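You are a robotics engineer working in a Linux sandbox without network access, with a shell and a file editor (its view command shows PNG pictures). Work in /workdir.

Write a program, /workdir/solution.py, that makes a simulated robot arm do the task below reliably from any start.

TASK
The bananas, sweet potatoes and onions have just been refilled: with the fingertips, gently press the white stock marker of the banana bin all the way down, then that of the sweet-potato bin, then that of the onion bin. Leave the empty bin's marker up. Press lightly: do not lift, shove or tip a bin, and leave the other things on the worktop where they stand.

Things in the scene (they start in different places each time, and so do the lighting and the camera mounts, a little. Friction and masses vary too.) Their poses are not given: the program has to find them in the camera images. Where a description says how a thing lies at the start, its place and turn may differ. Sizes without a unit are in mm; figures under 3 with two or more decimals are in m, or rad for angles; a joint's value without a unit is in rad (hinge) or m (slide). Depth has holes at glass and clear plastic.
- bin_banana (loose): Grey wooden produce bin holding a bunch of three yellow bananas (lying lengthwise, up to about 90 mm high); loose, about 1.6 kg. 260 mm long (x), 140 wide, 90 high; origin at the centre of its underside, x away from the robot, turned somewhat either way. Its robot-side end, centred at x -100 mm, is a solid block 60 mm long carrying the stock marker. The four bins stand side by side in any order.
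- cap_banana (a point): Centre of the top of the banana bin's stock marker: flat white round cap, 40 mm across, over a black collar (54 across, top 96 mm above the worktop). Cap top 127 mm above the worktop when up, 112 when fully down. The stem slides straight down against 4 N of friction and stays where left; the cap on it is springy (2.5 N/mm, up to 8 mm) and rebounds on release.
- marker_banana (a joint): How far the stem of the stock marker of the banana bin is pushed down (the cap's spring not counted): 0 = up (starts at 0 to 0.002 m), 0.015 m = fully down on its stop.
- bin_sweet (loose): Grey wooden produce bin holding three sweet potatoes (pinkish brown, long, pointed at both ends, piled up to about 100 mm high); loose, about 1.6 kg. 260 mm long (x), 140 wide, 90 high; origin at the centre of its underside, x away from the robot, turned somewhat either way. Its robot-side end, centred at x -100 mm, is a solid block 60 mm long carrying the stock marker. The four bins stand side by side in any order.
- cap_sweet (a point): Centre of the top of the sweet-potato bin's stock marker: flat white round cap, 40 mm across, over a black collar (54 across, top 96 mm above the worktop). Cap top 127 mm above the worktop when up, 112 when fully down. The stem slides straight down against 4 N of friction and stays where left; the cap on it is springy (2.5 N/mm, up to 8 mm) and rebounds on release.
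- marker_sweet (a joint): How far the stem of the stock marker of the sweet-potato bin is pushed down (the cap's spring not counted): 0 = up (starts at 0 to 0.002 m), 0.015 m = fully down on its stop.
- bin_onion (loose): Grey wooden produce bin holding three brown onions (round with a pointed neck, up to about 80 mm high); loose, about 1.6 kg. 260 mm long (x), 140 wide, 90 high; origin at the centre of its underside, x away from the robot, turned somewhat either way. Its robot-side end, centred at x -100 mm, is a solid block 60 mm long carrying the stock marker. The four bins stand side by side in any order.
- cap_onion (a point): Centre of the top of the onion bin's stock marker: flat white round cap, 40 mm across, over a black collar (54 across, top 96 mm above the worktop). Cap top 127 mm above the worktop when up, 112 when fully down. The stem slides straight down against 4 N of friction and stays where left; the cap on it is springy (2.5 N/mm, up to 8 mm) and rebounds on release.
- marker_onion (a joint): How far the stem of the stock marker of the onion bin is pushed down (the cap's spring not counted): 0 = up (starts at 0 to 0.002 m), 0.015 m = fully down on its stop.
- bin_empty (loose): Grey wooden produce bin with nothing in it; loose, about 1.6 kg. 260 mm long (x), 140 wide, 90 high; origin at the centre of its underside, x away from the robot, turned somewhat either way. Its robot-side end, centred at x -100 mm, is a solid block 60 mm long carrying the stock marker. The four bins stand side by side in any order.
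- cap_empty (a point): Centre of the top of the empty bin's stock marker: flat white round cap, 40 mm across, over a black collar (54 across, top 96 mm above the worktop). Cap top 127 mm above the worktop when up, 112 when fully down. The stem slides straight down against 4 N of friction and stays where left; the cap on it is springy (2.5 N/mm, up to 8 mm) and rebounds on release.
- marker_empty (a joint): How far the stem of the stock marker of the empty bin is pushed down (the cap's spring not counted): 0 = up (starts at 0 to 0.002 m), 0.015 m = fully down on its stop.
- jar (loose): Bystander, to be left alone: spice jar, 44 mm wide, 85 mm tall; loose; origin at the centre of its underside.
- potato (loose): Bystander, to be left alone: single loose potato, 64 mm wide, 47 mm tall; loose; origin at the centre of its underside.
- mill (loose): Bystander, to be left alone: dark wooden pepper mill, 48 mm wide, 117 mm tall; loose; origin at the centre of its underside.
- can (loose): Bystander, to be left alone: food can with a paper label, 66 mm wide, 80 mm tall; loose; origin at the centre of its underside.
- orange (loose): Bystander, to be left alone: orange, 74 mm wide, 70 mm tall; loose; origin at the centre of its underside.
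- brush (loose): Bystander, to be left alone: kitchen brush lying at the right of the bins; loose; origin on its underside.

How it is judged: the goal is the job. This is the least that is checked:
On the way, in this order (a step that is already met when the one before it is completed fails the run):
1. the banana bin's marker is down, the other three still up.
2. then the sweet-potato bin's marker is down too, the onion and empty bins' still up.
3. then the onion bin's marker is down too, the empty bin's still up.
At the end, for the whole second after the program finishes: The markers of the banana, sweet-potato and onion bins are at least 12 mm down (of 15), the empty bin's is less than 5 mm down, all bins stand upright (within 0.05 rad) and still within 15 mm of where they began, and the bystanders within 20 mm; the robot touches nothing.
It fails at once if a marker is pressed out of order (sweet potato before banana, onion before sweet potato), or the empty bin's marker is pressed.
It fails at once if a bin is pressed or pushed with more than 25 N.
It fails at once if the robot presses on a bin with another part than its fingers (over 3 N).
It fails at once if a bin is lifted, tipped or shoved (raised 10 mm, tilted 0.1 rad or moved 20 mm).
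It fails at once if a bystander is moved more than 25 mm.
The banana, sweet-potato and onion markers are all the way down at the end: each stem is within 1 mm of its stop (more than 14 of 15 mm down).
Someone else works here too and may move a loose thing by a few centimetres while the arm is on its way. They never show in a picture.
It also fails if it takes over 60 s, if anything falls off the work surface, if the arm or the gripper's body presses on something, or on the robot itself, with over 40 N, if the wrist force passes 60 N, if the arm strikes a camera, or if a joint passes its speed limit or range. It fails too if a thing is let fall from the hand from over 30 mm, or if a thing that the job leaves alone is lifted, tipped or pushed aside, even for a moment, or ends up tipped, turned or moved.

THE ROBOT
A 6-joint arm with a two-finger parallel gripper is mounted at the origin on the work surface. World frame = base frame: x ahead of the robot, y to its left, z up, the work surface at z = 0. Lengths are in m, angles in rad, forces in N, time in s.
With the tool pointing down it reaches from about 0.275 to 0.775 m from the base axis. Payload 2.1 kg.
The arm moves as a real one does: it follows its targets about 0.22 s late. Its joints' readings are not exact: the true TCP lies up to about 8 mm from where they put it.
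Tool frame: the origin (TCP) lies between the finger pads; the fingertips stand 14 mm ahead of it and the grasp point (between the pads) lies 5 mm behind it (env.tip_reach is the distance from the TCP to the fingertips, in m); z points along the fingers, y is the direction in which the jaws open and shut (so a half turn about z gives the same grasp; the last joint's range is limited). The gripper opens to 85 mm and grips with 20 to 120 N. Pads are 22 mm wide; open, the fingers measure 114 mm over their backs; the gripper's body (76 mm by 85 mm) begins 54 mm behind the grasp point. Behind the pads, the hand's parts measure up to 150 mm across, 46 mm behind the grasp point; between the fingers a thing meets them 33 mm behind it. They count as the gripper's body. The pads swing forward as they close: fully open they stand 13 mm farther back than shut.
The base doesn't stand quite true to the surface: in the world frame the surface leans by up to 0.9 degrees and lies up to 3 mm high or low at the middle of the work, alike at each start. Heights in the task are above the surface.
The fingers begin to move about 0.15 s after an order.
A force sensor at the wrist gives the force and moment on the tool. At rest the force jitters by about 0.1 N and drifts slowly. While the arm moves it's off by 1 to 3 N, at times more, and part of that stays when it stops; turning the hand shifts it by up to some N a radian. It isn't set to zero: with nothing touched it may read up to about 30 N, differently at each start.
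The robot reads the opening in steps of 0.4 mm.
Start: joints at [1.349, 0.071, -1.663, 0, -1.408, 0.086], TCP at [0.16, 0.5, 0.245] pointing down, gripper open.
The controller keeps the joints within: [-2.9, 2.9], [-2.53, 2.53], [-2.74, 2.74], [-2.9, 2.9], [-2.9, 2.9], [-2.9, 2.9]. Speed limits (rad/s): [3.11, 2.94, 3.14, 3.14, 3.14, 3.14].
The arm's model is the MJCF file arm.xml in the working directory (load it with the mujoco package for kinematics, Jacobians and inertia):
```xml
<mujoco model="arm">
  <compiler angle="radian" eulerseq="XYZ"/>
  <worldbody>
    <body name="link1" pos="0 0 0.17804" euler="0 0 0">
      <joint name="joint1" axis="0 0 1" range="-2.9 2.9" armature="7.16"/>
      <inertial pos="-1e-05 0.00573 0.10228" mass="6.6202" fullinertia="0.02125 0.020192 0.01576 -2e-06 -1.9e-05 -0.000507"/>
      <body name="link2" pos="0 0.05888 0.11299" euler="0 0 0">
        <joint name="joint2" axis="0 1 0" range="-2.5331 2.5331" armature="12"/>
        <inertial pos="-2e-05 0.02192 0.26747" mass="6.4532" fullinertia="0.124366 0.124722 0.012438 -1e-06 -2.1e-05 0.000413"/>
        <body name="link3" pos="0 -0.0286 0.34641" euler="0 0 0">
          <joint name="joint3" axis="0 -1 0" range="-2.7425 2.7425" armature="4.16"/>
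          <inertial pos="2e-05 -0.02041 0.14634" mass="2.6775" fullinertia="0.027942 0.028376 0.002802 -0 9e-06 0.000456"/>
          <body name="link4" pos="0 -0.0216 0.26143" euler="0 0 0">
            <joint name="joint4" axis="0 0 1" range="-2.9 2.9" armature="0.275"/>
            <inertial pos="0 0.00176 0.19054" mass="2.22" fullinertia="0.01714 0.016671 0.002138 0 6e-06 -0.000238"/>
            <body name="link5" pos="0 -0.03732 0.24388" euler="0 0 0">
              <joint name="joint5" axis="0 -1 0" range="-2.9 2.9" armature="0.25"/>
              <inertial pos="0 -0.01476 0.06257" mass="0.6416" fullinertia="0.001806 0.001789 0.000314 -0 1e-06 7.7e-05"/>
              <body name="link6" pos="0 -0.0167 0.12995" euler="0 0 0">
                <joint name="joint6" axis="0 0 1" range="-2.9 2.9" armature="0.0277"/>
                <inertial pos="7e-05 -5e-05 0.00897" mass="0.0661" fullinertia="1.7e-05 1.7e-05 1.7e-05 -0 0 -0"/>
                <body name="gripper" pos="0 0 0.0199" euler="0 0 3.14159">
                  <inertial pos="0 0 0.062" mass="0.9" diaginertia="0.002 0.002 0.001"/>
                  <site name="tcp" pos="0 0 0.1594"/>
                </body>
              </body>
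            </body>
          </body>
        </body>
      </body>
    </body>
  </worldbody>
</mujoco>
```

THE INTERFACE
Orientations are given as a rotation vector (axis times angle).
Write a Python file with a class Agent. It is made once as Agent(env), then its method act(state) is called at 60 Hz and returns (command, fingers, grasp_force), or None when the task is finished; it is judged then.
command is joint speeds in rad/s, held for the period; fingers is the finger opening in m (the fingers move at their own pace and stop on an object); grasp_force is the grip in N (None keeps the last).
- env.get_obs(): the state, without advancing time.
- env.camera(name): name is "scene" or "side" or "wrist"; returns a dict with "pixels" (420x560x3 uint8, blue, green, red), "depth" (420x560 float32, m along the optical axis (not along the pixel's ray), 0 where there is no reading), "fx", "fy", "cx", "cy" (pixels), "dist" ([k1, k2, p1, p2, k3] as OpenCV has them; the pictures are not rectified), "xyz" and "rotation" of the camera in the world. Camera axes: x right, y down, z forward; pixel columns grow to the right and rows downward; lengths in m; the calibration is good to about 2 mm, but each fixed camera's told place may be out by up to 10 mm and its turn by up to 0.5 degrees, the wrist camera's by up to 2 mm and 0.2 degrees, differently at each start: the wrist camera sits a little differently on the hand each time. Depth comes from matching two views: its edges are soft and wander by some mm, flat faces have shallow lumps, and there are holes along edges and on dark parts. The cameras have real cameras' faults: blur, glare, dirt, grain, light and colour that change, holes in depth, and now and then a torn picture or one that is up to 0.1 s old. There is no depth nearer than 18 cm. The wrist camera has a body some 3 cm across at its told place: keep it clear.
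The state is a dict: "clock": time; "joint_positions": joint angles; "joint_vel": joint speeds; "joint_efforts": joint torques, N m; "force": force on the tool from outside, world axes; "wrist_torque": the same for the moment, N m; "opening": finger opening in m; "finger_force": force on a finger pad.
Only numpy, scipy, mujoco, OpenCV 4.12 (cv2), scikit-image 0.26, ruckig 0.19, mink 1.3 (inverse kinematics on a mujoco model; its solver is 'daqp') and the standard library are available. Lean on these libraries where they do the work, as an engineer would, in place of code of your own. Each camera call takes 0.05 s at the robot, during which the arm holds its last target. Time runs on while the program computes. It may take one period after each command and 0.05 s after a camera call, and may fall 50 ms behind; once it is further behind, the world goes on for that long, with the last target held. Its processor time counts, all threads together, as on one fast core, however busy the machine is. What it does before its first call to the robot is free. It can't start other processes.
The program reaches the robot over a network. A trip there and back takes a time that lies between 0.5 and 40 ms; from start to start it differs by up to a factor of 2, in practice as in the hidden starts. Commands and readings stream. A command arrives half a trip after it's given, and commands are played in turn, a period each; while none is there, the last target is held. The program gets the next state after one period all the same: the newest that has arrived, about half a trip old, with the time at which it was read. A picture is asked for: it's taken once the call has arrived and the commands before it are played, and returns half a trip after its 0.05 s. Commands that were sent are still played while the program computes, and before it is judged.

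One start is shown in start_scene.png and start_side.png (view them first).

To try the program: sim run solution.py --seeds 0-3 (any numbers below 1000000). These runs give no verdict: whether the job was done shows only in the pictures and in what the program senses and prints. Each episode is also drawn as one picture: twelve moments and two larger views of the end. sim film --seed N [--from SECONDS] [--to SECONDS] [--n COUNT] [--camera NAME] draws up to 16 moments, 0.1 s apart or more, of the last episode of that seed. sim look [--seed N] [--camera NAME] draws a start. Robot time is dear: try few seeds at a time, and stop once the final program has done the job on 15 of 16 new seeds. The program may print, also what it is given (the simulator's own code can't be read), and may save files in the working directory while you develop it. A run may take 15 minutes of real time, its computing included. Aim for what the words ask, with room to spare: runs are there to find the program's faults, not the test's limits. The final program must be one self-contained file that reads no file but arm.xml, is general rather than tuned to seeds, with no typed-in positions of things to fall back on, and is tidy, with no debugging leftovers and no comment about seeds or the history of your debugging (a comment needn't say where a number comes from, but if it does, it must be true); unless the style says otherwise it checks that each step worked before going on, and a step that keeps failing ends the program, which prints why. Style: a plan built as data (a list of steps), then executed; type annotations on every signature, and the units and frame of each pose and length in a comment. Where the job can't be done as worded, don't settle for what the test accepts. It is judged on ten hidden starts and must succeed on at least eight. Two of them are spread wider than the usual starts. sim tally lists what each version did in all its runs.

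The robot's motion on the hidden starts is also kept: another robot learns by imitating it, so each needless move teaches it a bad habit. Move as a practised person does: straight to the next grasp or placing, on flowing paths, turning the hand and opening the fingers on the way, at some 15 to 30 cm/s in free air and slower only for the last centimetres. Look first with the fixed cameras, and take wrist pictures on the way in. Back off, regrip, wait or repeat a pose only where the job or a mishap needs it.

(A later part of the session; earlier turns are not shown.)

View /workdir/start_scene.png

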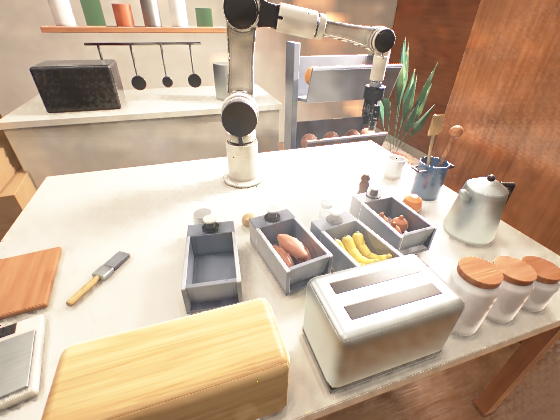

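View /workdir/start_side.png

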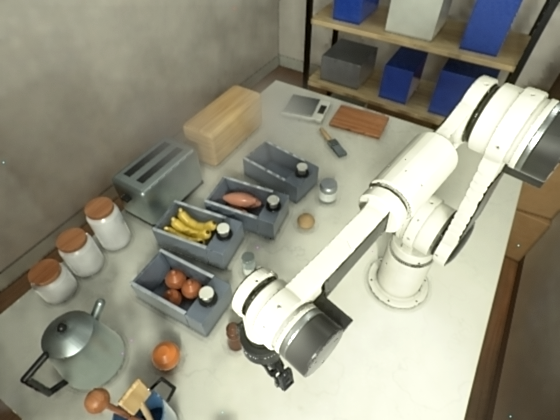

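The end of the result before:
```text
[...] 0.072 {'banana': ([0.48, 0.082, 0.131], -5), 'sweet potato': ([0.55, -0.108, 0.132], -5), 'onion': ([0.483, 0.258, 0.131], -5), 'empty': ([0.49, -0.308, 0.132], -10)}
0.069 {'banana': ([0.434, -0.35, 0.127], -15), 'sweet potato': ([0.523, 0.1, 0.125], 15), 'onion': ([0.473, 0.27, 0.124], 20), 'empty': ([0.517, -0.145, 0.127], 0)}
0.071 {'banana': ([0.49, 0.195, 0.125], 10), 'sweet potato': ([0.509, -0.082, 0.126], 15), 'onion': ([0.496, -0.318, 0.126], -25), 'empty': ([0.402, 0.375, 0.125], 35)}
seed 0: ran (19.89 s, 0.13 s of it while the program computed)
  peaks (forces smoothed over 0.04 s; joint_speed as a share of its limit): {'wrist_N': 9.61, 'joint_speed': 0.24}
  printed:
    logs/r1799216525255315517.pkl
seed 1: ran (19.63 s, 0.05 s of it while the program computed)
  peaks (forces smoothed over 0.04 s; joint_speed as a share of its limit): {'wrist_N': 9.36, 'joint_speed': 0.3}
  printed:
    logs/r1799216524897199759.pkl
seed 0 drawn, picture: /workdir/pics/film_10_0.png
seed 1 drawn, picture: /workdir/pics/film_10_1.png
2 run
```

```bash
cd /workdir; python -c "import matplotlib; print(matplotlib.__version__)"; cat > an.py <<'E'
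import pickle,sys,glob,numpy as np,cv2,solution as S
def plot(series,t,W=1700,H=220,label=''):
    im=np.full((H,W,3),255,np.uint8); lo=min(np.min(s) for s in series); hi=max(np.max(s) for s in series)+1e-9
    X=lambda t_:(t_-t[0])/(t[-1]-t[0])*(W-70)+60
    Y=lambda v:H-12-(v-lo)/(hi-lo)*(H-24)
    for k in np.arange(np.ceil(t[0]),t[-1]):
        cv2.line(im,(int(X(k)),0),(int(X(k)),H),(220,220,220)); cv2.putText(im,f'{k:.0f}',(int(X(k)),H-2),0,.35,(0,0,0))
    for v in np.linspace(lo,hi,6):
        cv2.line(im,(55,int(Y(v))),(W,int(Y(v))),(220,220,220)); cv2.putText(im,f'{v:.3f}',(0,int(Y(v))+4),0,.38,(0,0,0))
    for s,c in zip(series,[(0,0,255),(0,160,0),(255,0,0),(0,0,0)]):
        cv2.polylines(im,[np.c_[X(t),Y(s)].astype(np.int32)],False,c,1,cv2.LINE_AA)
    cv2.putText(im,label,(70,14),0,.5,(0,0,0)); return im
if __name__=='__main__':
  fs=sys.argv[1:]; ims=[]; W=[]
  v=S.Vision()
  for f in fs:
    log,pics=pickle.load(open(f,'rb'))
    g=lambda k:np.array([l[k] for l in log]); t=g('clock'); F=g('force')-g('force')[0]; tip=g('tip'); tg=g('tgt')
    sp=np.r_[0,np.linalg.norm(np.diff(tip,axis=0),axis=1)/np.maximum(np.diff(t),1e-3)]
    ims+=[plot([tip[:,2],tg[:,2]],t,label='z '+f),plot([sp],t,H=140,label='speed'),plot(F.T,t,label='F')]
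    print(f,'max cpu',np.sort(g('cpu'))[-9:].round(3),np.median(g('cpu')))
    bins=v.survey([p[4] for p in pics[:2]]); row=[]
    for n,c,tp,vel,p in pics:
        if n!='wrist': continue
        k=min(bins,key=lambda k:np.linalg.norm(bins[k].cap[:2]-tp[:2]))
        r=v.find_cap(p,bins[k])
        print(f' {c:.2f} {k:13s} tip-cap',((tp-bins[k].cap)*1e3).round(),'vel',(vel*1e3).round(),'found-survey',None if r is None else ((r.cap-bins[k].cap)*1e3).round(1))
        dv=cv2.applyColorMap(np.clip((p['depth']-.15)/.25*255,0,255).astype(np.uint8),cv2.COLORMAP_TURBO)
        row.append(cv2.resize(np.vstack([p['pixels'],dv]),None,fx=.55,fy=.55))
    row=(row+[row[0]*0]*6)[:6]; W.append(np.hstack(row))
  cv2.imwrite('plot.png',np.vstack(ims)); cv2.imwrite('w.png',np.vstack(W))
E
python an.py logs/r1799216525255315517.pkl logs/r1799216524897199759.pkl
```

View /workdir/plot.png

View /workdir/w.png

View /workdir/pics/film_10_0.png

```text
logs/r1799216525255315517.pkl max cpu [0.001 0.001 0.009 0.009 0.01  0.015 0.016 0.018 0.208] 0.0
 3.20 banana        tip-cap [-24.  48.  91.] vel [ 115. -231.   -3.] found-survey [ 8.3  6.1 -0.3]
 3.78 banana        tip-cap [ 8.  6. 83.] vel [ 24.   5. -91.] found-survey [ 7.9  5.8 -0.1]
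 7.95 sweet potato  tip-cap [25. 47. 90.] vel [-120. -227.    2.] found-survey [ 7.8  3.8 -0.5]
 8.53 sweet potato  tip-cap [ 8.  3. 83.] vel [ 13.  -1. -93.] found-survey [ 7.7  3.1 -0. ]
 14.29 onion         tip-cap [ -1. -53.  91.] vel [  4. 250.  -4.] found-survey [ 1.6  4.1 -0.8]
 14.78 onion         tip-cap [ 2.  2. 83.] vel [ 12.  27. -90.] found-survey [ 1.3  4.4 -1.3]
logs/r1799216524897199759.pkl max cpu [0.001 0.001 0.008 0.01  0.011 0.011 0.013 0.016 0.177] 0.0
 3.45 banana        tip-cap [-16.  53.  91.] vel [  73. -246.   -5.] found-survey [3.9 4.9 5.1]
 3.69 banana        tip-cap [-5. 13. 89.] vel [ 32. -90.   6.] found-survey [2.9 5.1 5. ]
 9.12 sweet potato  tip-cap [-10. -50.  91.] vel [ 52. 244.  -2.] found-survey [1.4 9.9 5.3]
 9.41 sweet potato  tip-cap [-2. -8. 90.] vel [16. 72.  4.] found-survey [2.  9.8 5.1]
 13.89 onion         tip-cap [-1. 52. 90.] vel [  -1. -251.    2.] found-survey [4.4 7.8 3.7]
 14.42 onion         tip-cap [ 3.  6. 89.] vel [ 22.  12. -24.] found-survey [4.6 7.2 4. ]
Traceback (most recent call last):
  File "<string>", line 1, in <module>
    import matplotlib; print(matplotlib.__version__)
    ^^^^^^^^^^^^^^^^^
ModuleNotFoundError: No module named 'matplotlib'
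```

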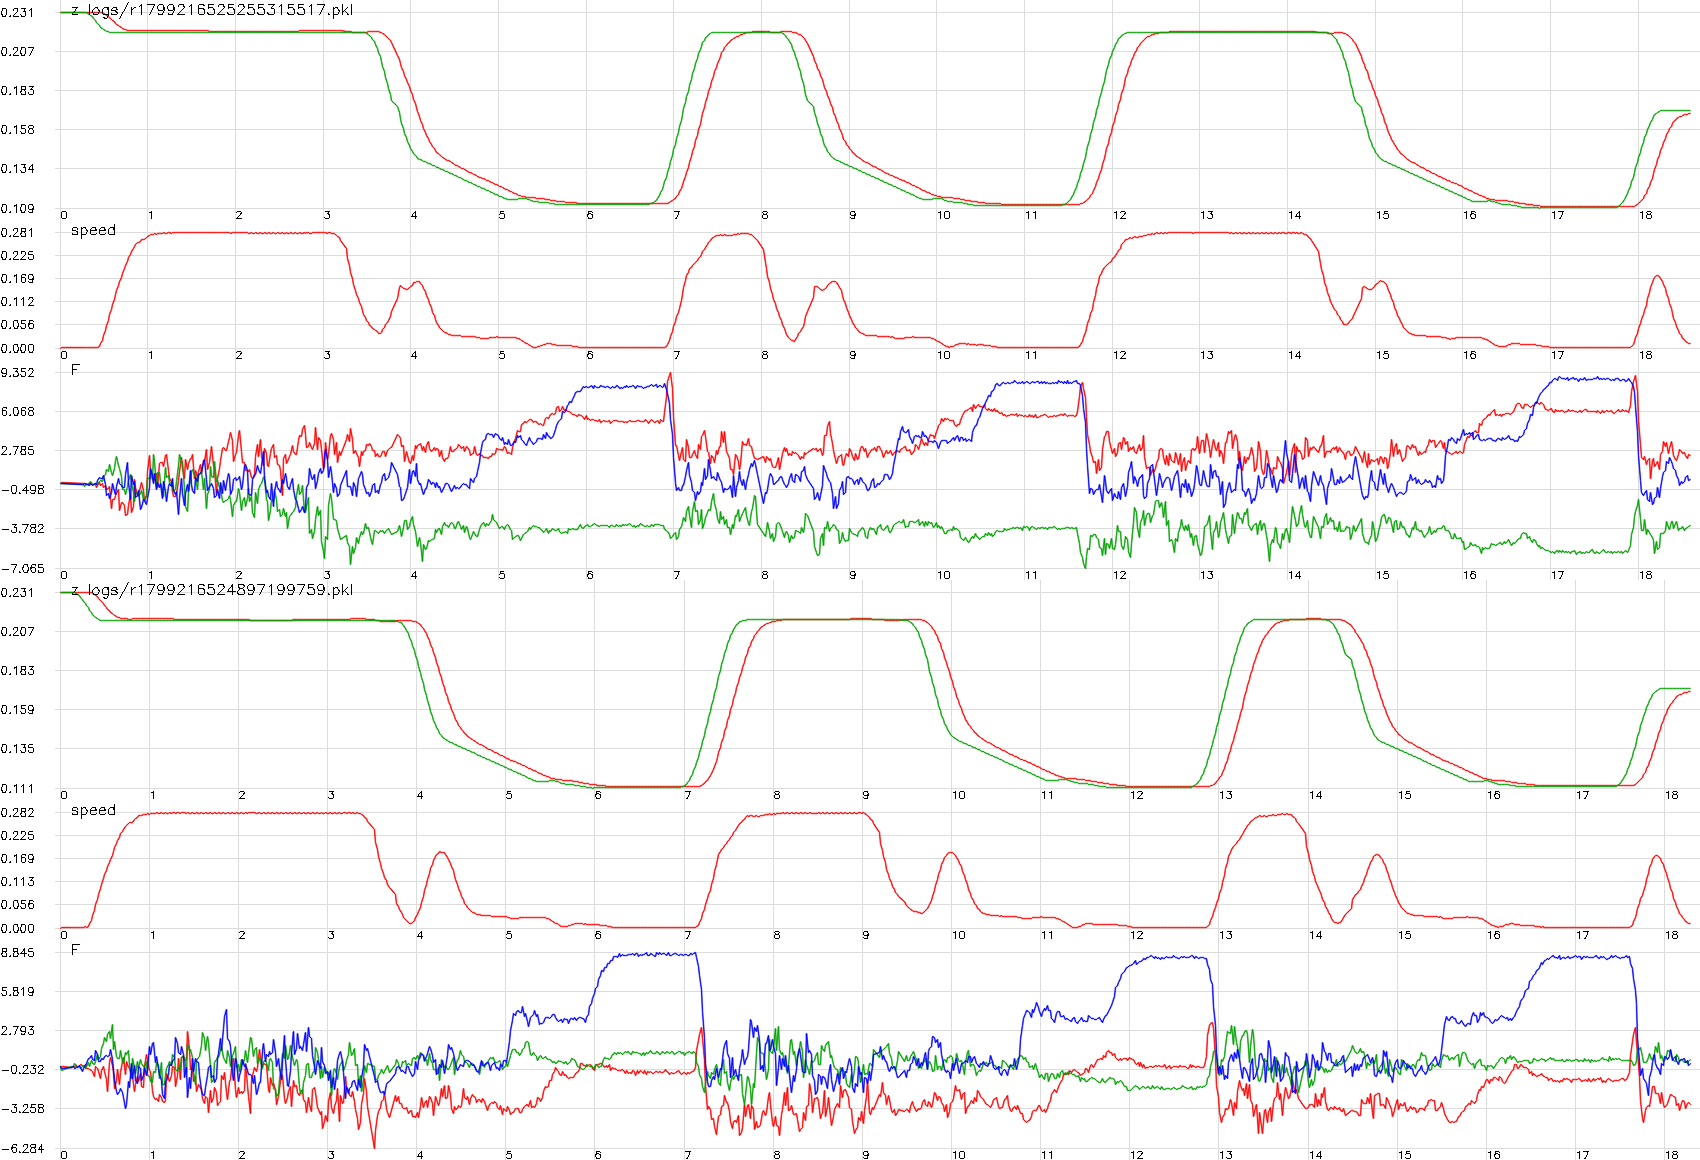

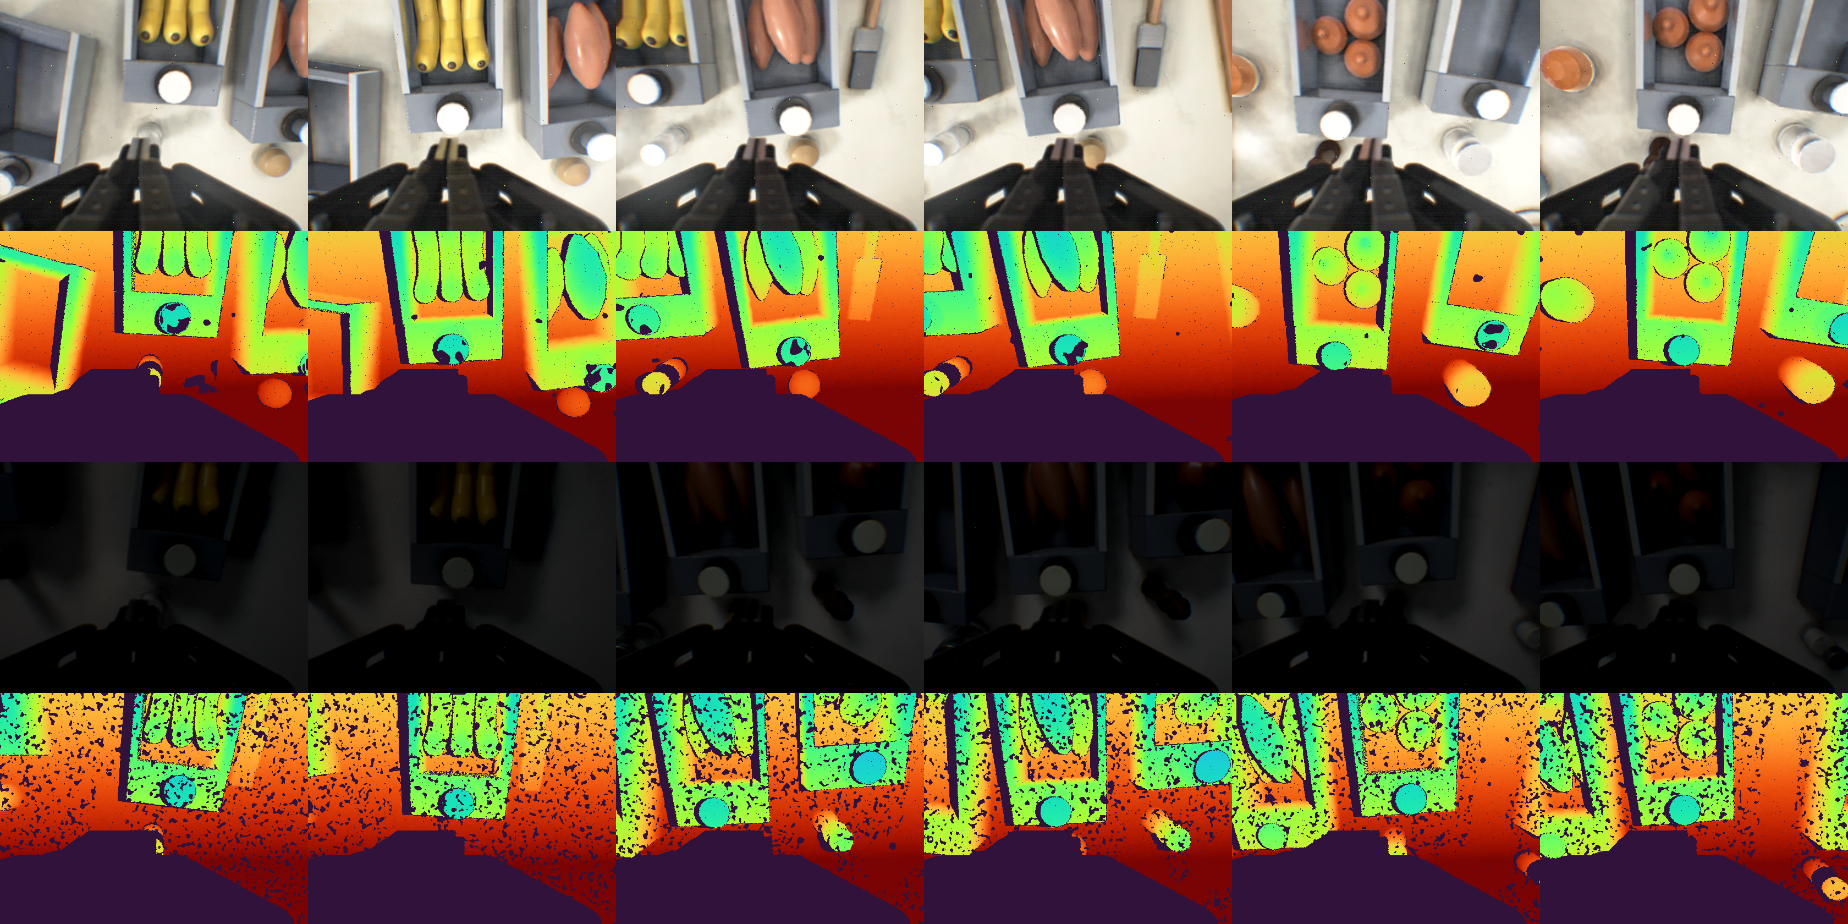

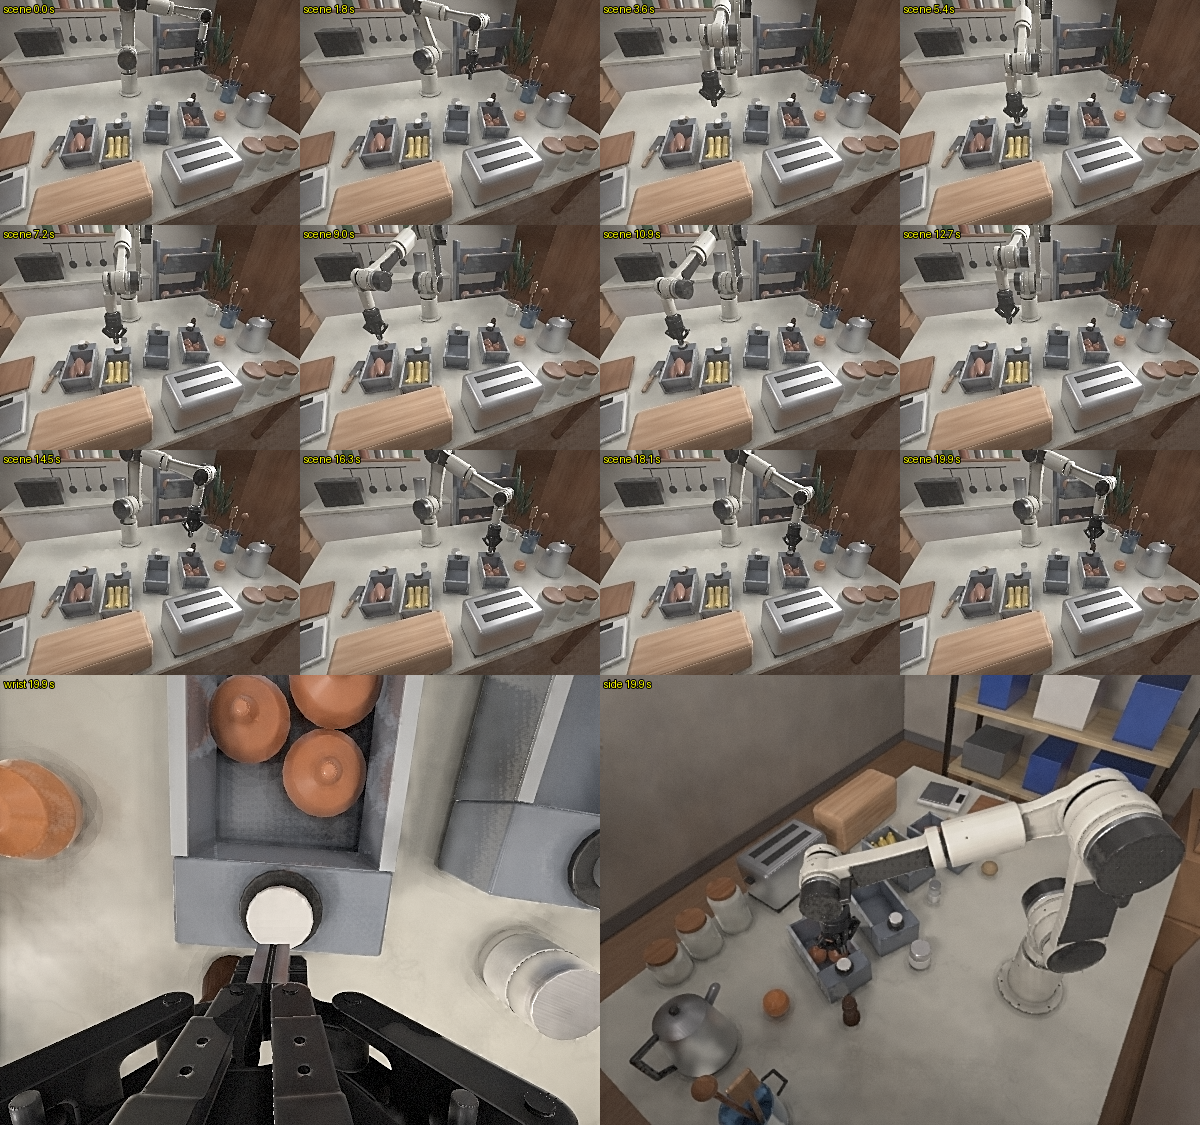

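```bash
cd /workdir; cat > an2.py <<'E'
import pickle,sys,numpy as np
log,pics=pickle.load(open(sys.argv[1],'rb'))
a,b=float(sys.argv[2]),float(sys.argv[3])
L=[l for l in log if a<l['clock']<b]; F0=np.mean([l['force'] for l in L[:10]],0)
cap=min(L[-1]['caps'].values(),key=lambda c:np.linalg.norm(c-L[0]['tip']))
for l in L[::3]:
    print(f"{l['clock']:.2f}",((l['tip']-cap)*1e3).round(1),((l['tgt']-cap)*1e3).round(1),(l['force']-F0).round(1),l['opening'])
E
python an2.py logs/r1799216525255315517.pkl 4.3 7.2;python an2.py logs/r1799216524897199759.pkl 10.3 12.3 | awk 'NR%2'
```

```text
4.32 [-0.1  0.5 14.6] [-0.   0.   5.6] [ 0.4 -0.2  0. ] 0.0
4.37 [ 0.1  0.4 12.3] [-0.   0.   4.4] [-0.3  0.  -0.3] 0.0
4.42 [ 0.2  0.3 10.5] [-0.   0.   3.1] [-0.3  0.1  0.4] 0.0
4.47 [0.3 0.2 8.9] [-0.   0.   1.9] [ 0.3  0.4 -0.3] 0.0
4.52 [0.3 0.2 7.4] [-0.   0.   0.6] [ 0.4 -0.2 -0.1] 0.0
4.57 [0.3 0.1 5.9] [-0.   0.  -0.6] [ 0.7 -0.   0. ] 0.0
4.62 [0.3 0.1 4.5] [-0.   0.  -1.9] [ 0.3 -0.5  0.3] 0.0
4.67 [0.2 0.  3.1] [-0.   0.  -3.1] [ 0.3 -0.9 -0.1] 0.0
4.72 [0.2 0.  1.7] [-0.   0.  -4.4] [ 0.1 -0.4  0.5] 0.0
4.77 [ 0.2 -0.   0.4] [-0.   0.  -5.6] [-0.1 -0.8  1.4] 0.0
4.82 [ 0.2 -0.  -0.8] [-0.   0.  -6.9] [-0.1  0.3  3.8] 0.0
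4.87 [ 0.2 -0.  -1.9] [-0.   0.  -8.1] [-0.3  0.2  4.4] 0.0
4.92 [ 0.2 -0.1 -3.2] [-0.   0.  -9.4] [-0.1  0.5  4.4] 0.0
4.97 [ 0.3 -0.1 -4.4] [ -0.    0.  -10.6] [0.1 0.4 4.5] 0.0
5.02 [ 0.3 -0.1 -5.8] [ -0.    0.  -11.9] [ 0.5 -0.2  4.1] 0.0
5.07 [ 0.3 -0.1 -7.1] [ -0.    0.  -13.1] [ 0.7 -0.3  3.6] 0.0
5.12 [ 0.3 -0.1 -8.4] [ -0.    0.  -13.9] [0.2 0.1 4. ] 0.0
5.17 [ 0.3 -0.1 -9.7] [ -0.   0. -14.] [ 0.6 -1.1  3.6] 0.0
5.22 [  0.3  -0.1 -10.9] [ -0.    0.  -13.8] [ 2.  -0.8  4.4] 0.0
5.27 [  0.3  -0.1 -11.9] [ -0.    0.  -13.4] [ 2.5 -1.   4.1] 0.0
5.32 [  0.3  -0.1 -12.6] [ -0.    0.  -13.5] [ 2.7 -0.5  3.5] 0.0
5.37 [  0.3  -0.1 -13. ] [ -0.    0.  -14.4] [ 3.  -0.2  3.9] 0.0
5.42 [  0.3  -0.1 -13.1] [ -0.    0.  -15.3] [2.8 0.  3.7] 0.0
5.47 [  0.3  -0.1 -13.2] [ -0.    0.  -15.6] [ 2.6 -0.1  4.1] 0.0
5.52 [  0.3  -0.1 -13.6] [ -0.    0.  -15.7] [ 2.5 -0.5  4.4] 0.0
5.57 [  0.3  -0.1 -14.1] [ -0.    0.  -16.1] [ 3.  -0.6  4.3] 0.0
5.62 [  0.3  -0.1 -14.6] [ -0.    0.  -16.5] [ 3.4 -0.2  4.2] 0.0
5.67 [  0.3  -0.1 -15. ] [ -0.   0. -17.] [ 4.  -0.4  5.2] 0.0
5.72 [  0.3  -0.1 -15.3] [ -0.    0.  -17.1] [ 3.8 -0.6  5.8] 0.0
5.77 [  0.4  -0.1 -15.6] [ -0.    0.  -17.1] [ 3.8 -0.5  6.4] 0.0
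5.82 [  0.4  -0.1 -15.9] [ -0.    0.  -17.1] [ 3.6 -0.2  7.2] 0.0
5.87 [  0.4  -0.1 -16.1] [ -0.    0.  -17.2] [ 3.3 -0.3  7.7] 0.0
5.92 [  0.4  -0.1 -16.3] [ -0.    0.  -17.1] [ 3.3 -0.1  8. ] 0.0
5.97 [  0.4  -0.1 -16.4] [  0.    0.  -17.1] [ 3.2 -0.2  8.5] 0.0
6.02 [  0.4  -0.1 -16.4] [  0.   0. -17.] [2.9 0.1 8.4] 0.0
6.07 [  0.4  -0.1 -16.4] [  0.   0. -17.] [2.9 0.1 8.6] 0.0
6.12 [  0.4  -0.1 -16.4] [  0.   0. -17.] [2.9 0.1 8.4] 0.0
6.17 [  0.4  -0.1 -16.4] [  0.    0.  -17.1] [2.7 0.1 8.5] 0.0
6.22 [  0.4  -0.1 -16.4] [  0.   0. -17.] [2.7 0.  8.4] 0.0
6.27 [  0.4  -0.1 -16.4] [  0.    0.  -17.1] [ 2.8 -0.1  8.4] 0.0
6.32 [  0.4  -0.1 -16.5] [  0.    0.  -17.1] [2.9 0.  8.4] 0.0
6.37 [  0.4  -0.1 -16.5] [  0.    0.  -17.1] [2.8 0.  8.4] 0.0
6.42 [  0.4  -0.1 -16.5] [  0.    0.  -17.1] [2.8 0.1 8.3] 0.0
6.47 [  0.4  -0.1 -16.5] [  0.    0.  -17.1] [2.7 0.1 8.6] 0.0
6.52 [  0.4  -0.1 -16.5] [  0.    0.  -17.1] [2.8 0.  8.4] 0.0
6.57 [  0.4  -0.1 -16.5] [  0.    0.  -17.1] [ 2.8 -0.1  8.3] 0.0
6.62 [  0.4  -0.1 -16.5] [  0.    0.  -17.1] [2.8 0.2 8.5] 0.0
6.67 [  0.4  -0.1 -16.5] [  0.    0.  -17.1] [ 2.8 -0.   8.4] 0.0
6.72 [  0.4  -0.1 -16.5] [  0.   0. -17.] [ 2.7 -0.   8.4] 0.0
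6.77 [  0.4  -0.1 -16.5] [  0.   0. -16.] [ 2.8 -0.   8.5] 0.0
6.82 [  0.4  -0.1 -16.5] [  0.    0.  -13.2] [2.9 0.1 8.4] 0.0
6.87 [  0.4  -0.1 -16.5] [ 0.   0.  -7.9] [2.8 0.1 8.4] 0.0
6.92 [  0.3  -0.1 -16.4] [ 0.   0.  -0.1] [ 4.9 -0.4  8.2] 0.0
6.97 [  0.2  -0.1 -15.5] [-0.  -0.   9.7] [ 6.9 -1.   5.7] 0.0
7.02 [ -0.8   0.1 -13.2] [-0.3 -0.6 20.5] [ 0.7 -0.5  0.4] 0.0
7.07 [-2.2  0.4 -9.1] [-1.2 -2.4 31.5] [-0.5 -0.3 -0.2] 0.0
7.12 [-2.2  0.3 -2.6] [-3.2 -6.1 42.5] [-0.4  0.8  0.2] 0.0
7.17 [-1.7 -0.2  6.1] [ -6.3 -12.1  53.5] [0.6 1.7 2.1] 0.0
10.31 [ 0.  -0.3 13.3] [0.  0.  4.9] [ 0.6 -0.4 -0.3] 0.0
10.41 [ 0.3 -0.1  9.7] [ 0.  -0.   2.4] [-0.3  0.1 -0.3] 0.0
10.51 [ 0.3 -0.   6.6] [ 0.  -0.  -0.1] [ 0.3 -0.3 -0.4] 0.0
10.61 [ 0.2 -0.   3.7] [ 0.  -0.  -2.6] [ 0.2  0.2 -0.6] 0.0
10.71 [ 0.2 -0.   1. ] [ 0.  -0.  -5.1] [-0.4  0.   0.4] 0.0
10.81 [ 0.2 -0.  -1.5] [ 0.  -0.  -7.6] [-1.4  0.4  3.4] 0.0
10.91 [ 0.3 -0.  -3.8] [  0.   -0.  -10.1] [-0.8 -0.   4.1] 0.0
11.01 [ 0.3 -0.  -6.5] [  0.   -0.  -12.6] [-0.7 -0.7  3.6] 0.0
11.11 [ 0.3 -0.  -9.1] [  0.  -0. -14.] [ 0.1 -0.8  4.1] 0.0
11.21 [  0.3  -0.  -11.4] [  0.   -0.  -13.5] [ 1.3 -0.9  4. ] 0.0
11.31 [  0.3  -0.  -12.8] [  0.   -0.  -13.8] [ 2.1 -0.5  3.4] 0.0
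11.41 [  0.3  -0.  -13.1] [  0.   -0.  -15.5] [ 2.3 -0.8  3.1] 0.0
11.51 [  0.3  -0.  -13.7] [  0.   -0.  -15.9] [ 2.5 -1.2  3.2] 0.0
11.61 [  0.3  -0.  -14.7] [  0.   -0.  -16.9] [ 2.8 -1.   3.4] -0.0
11.71 [  0.3  -0.  -15.6] [  0.   -0.  -17.8] [ 3.5 -1.3  3.3] -0.0
11.81 [  0.3   0.  -16.4] [  0.   -0.  -18.5] [ 3.5 -1.   4.7] -0.0
11.91 [  0.3   0.  -17.1] [  0.   -0.  -18.4] [ 3.2 -1.3  6.9] -0.0
12.01 [  0.4   0.  -17.6] [  0.   -0.  -18.4] [ 3.3 -1.9  7.6] -0.0
12.11 [  0.4   0.  -17.7] [  0.   -0.  -18.4] [ 2.7 -1.8  7.9] -0.0
12.21 [  0.4   0.  -17.8] [  0.   -0.  -18.4] [ 2.6 -1.6  8.1] -0.0
```

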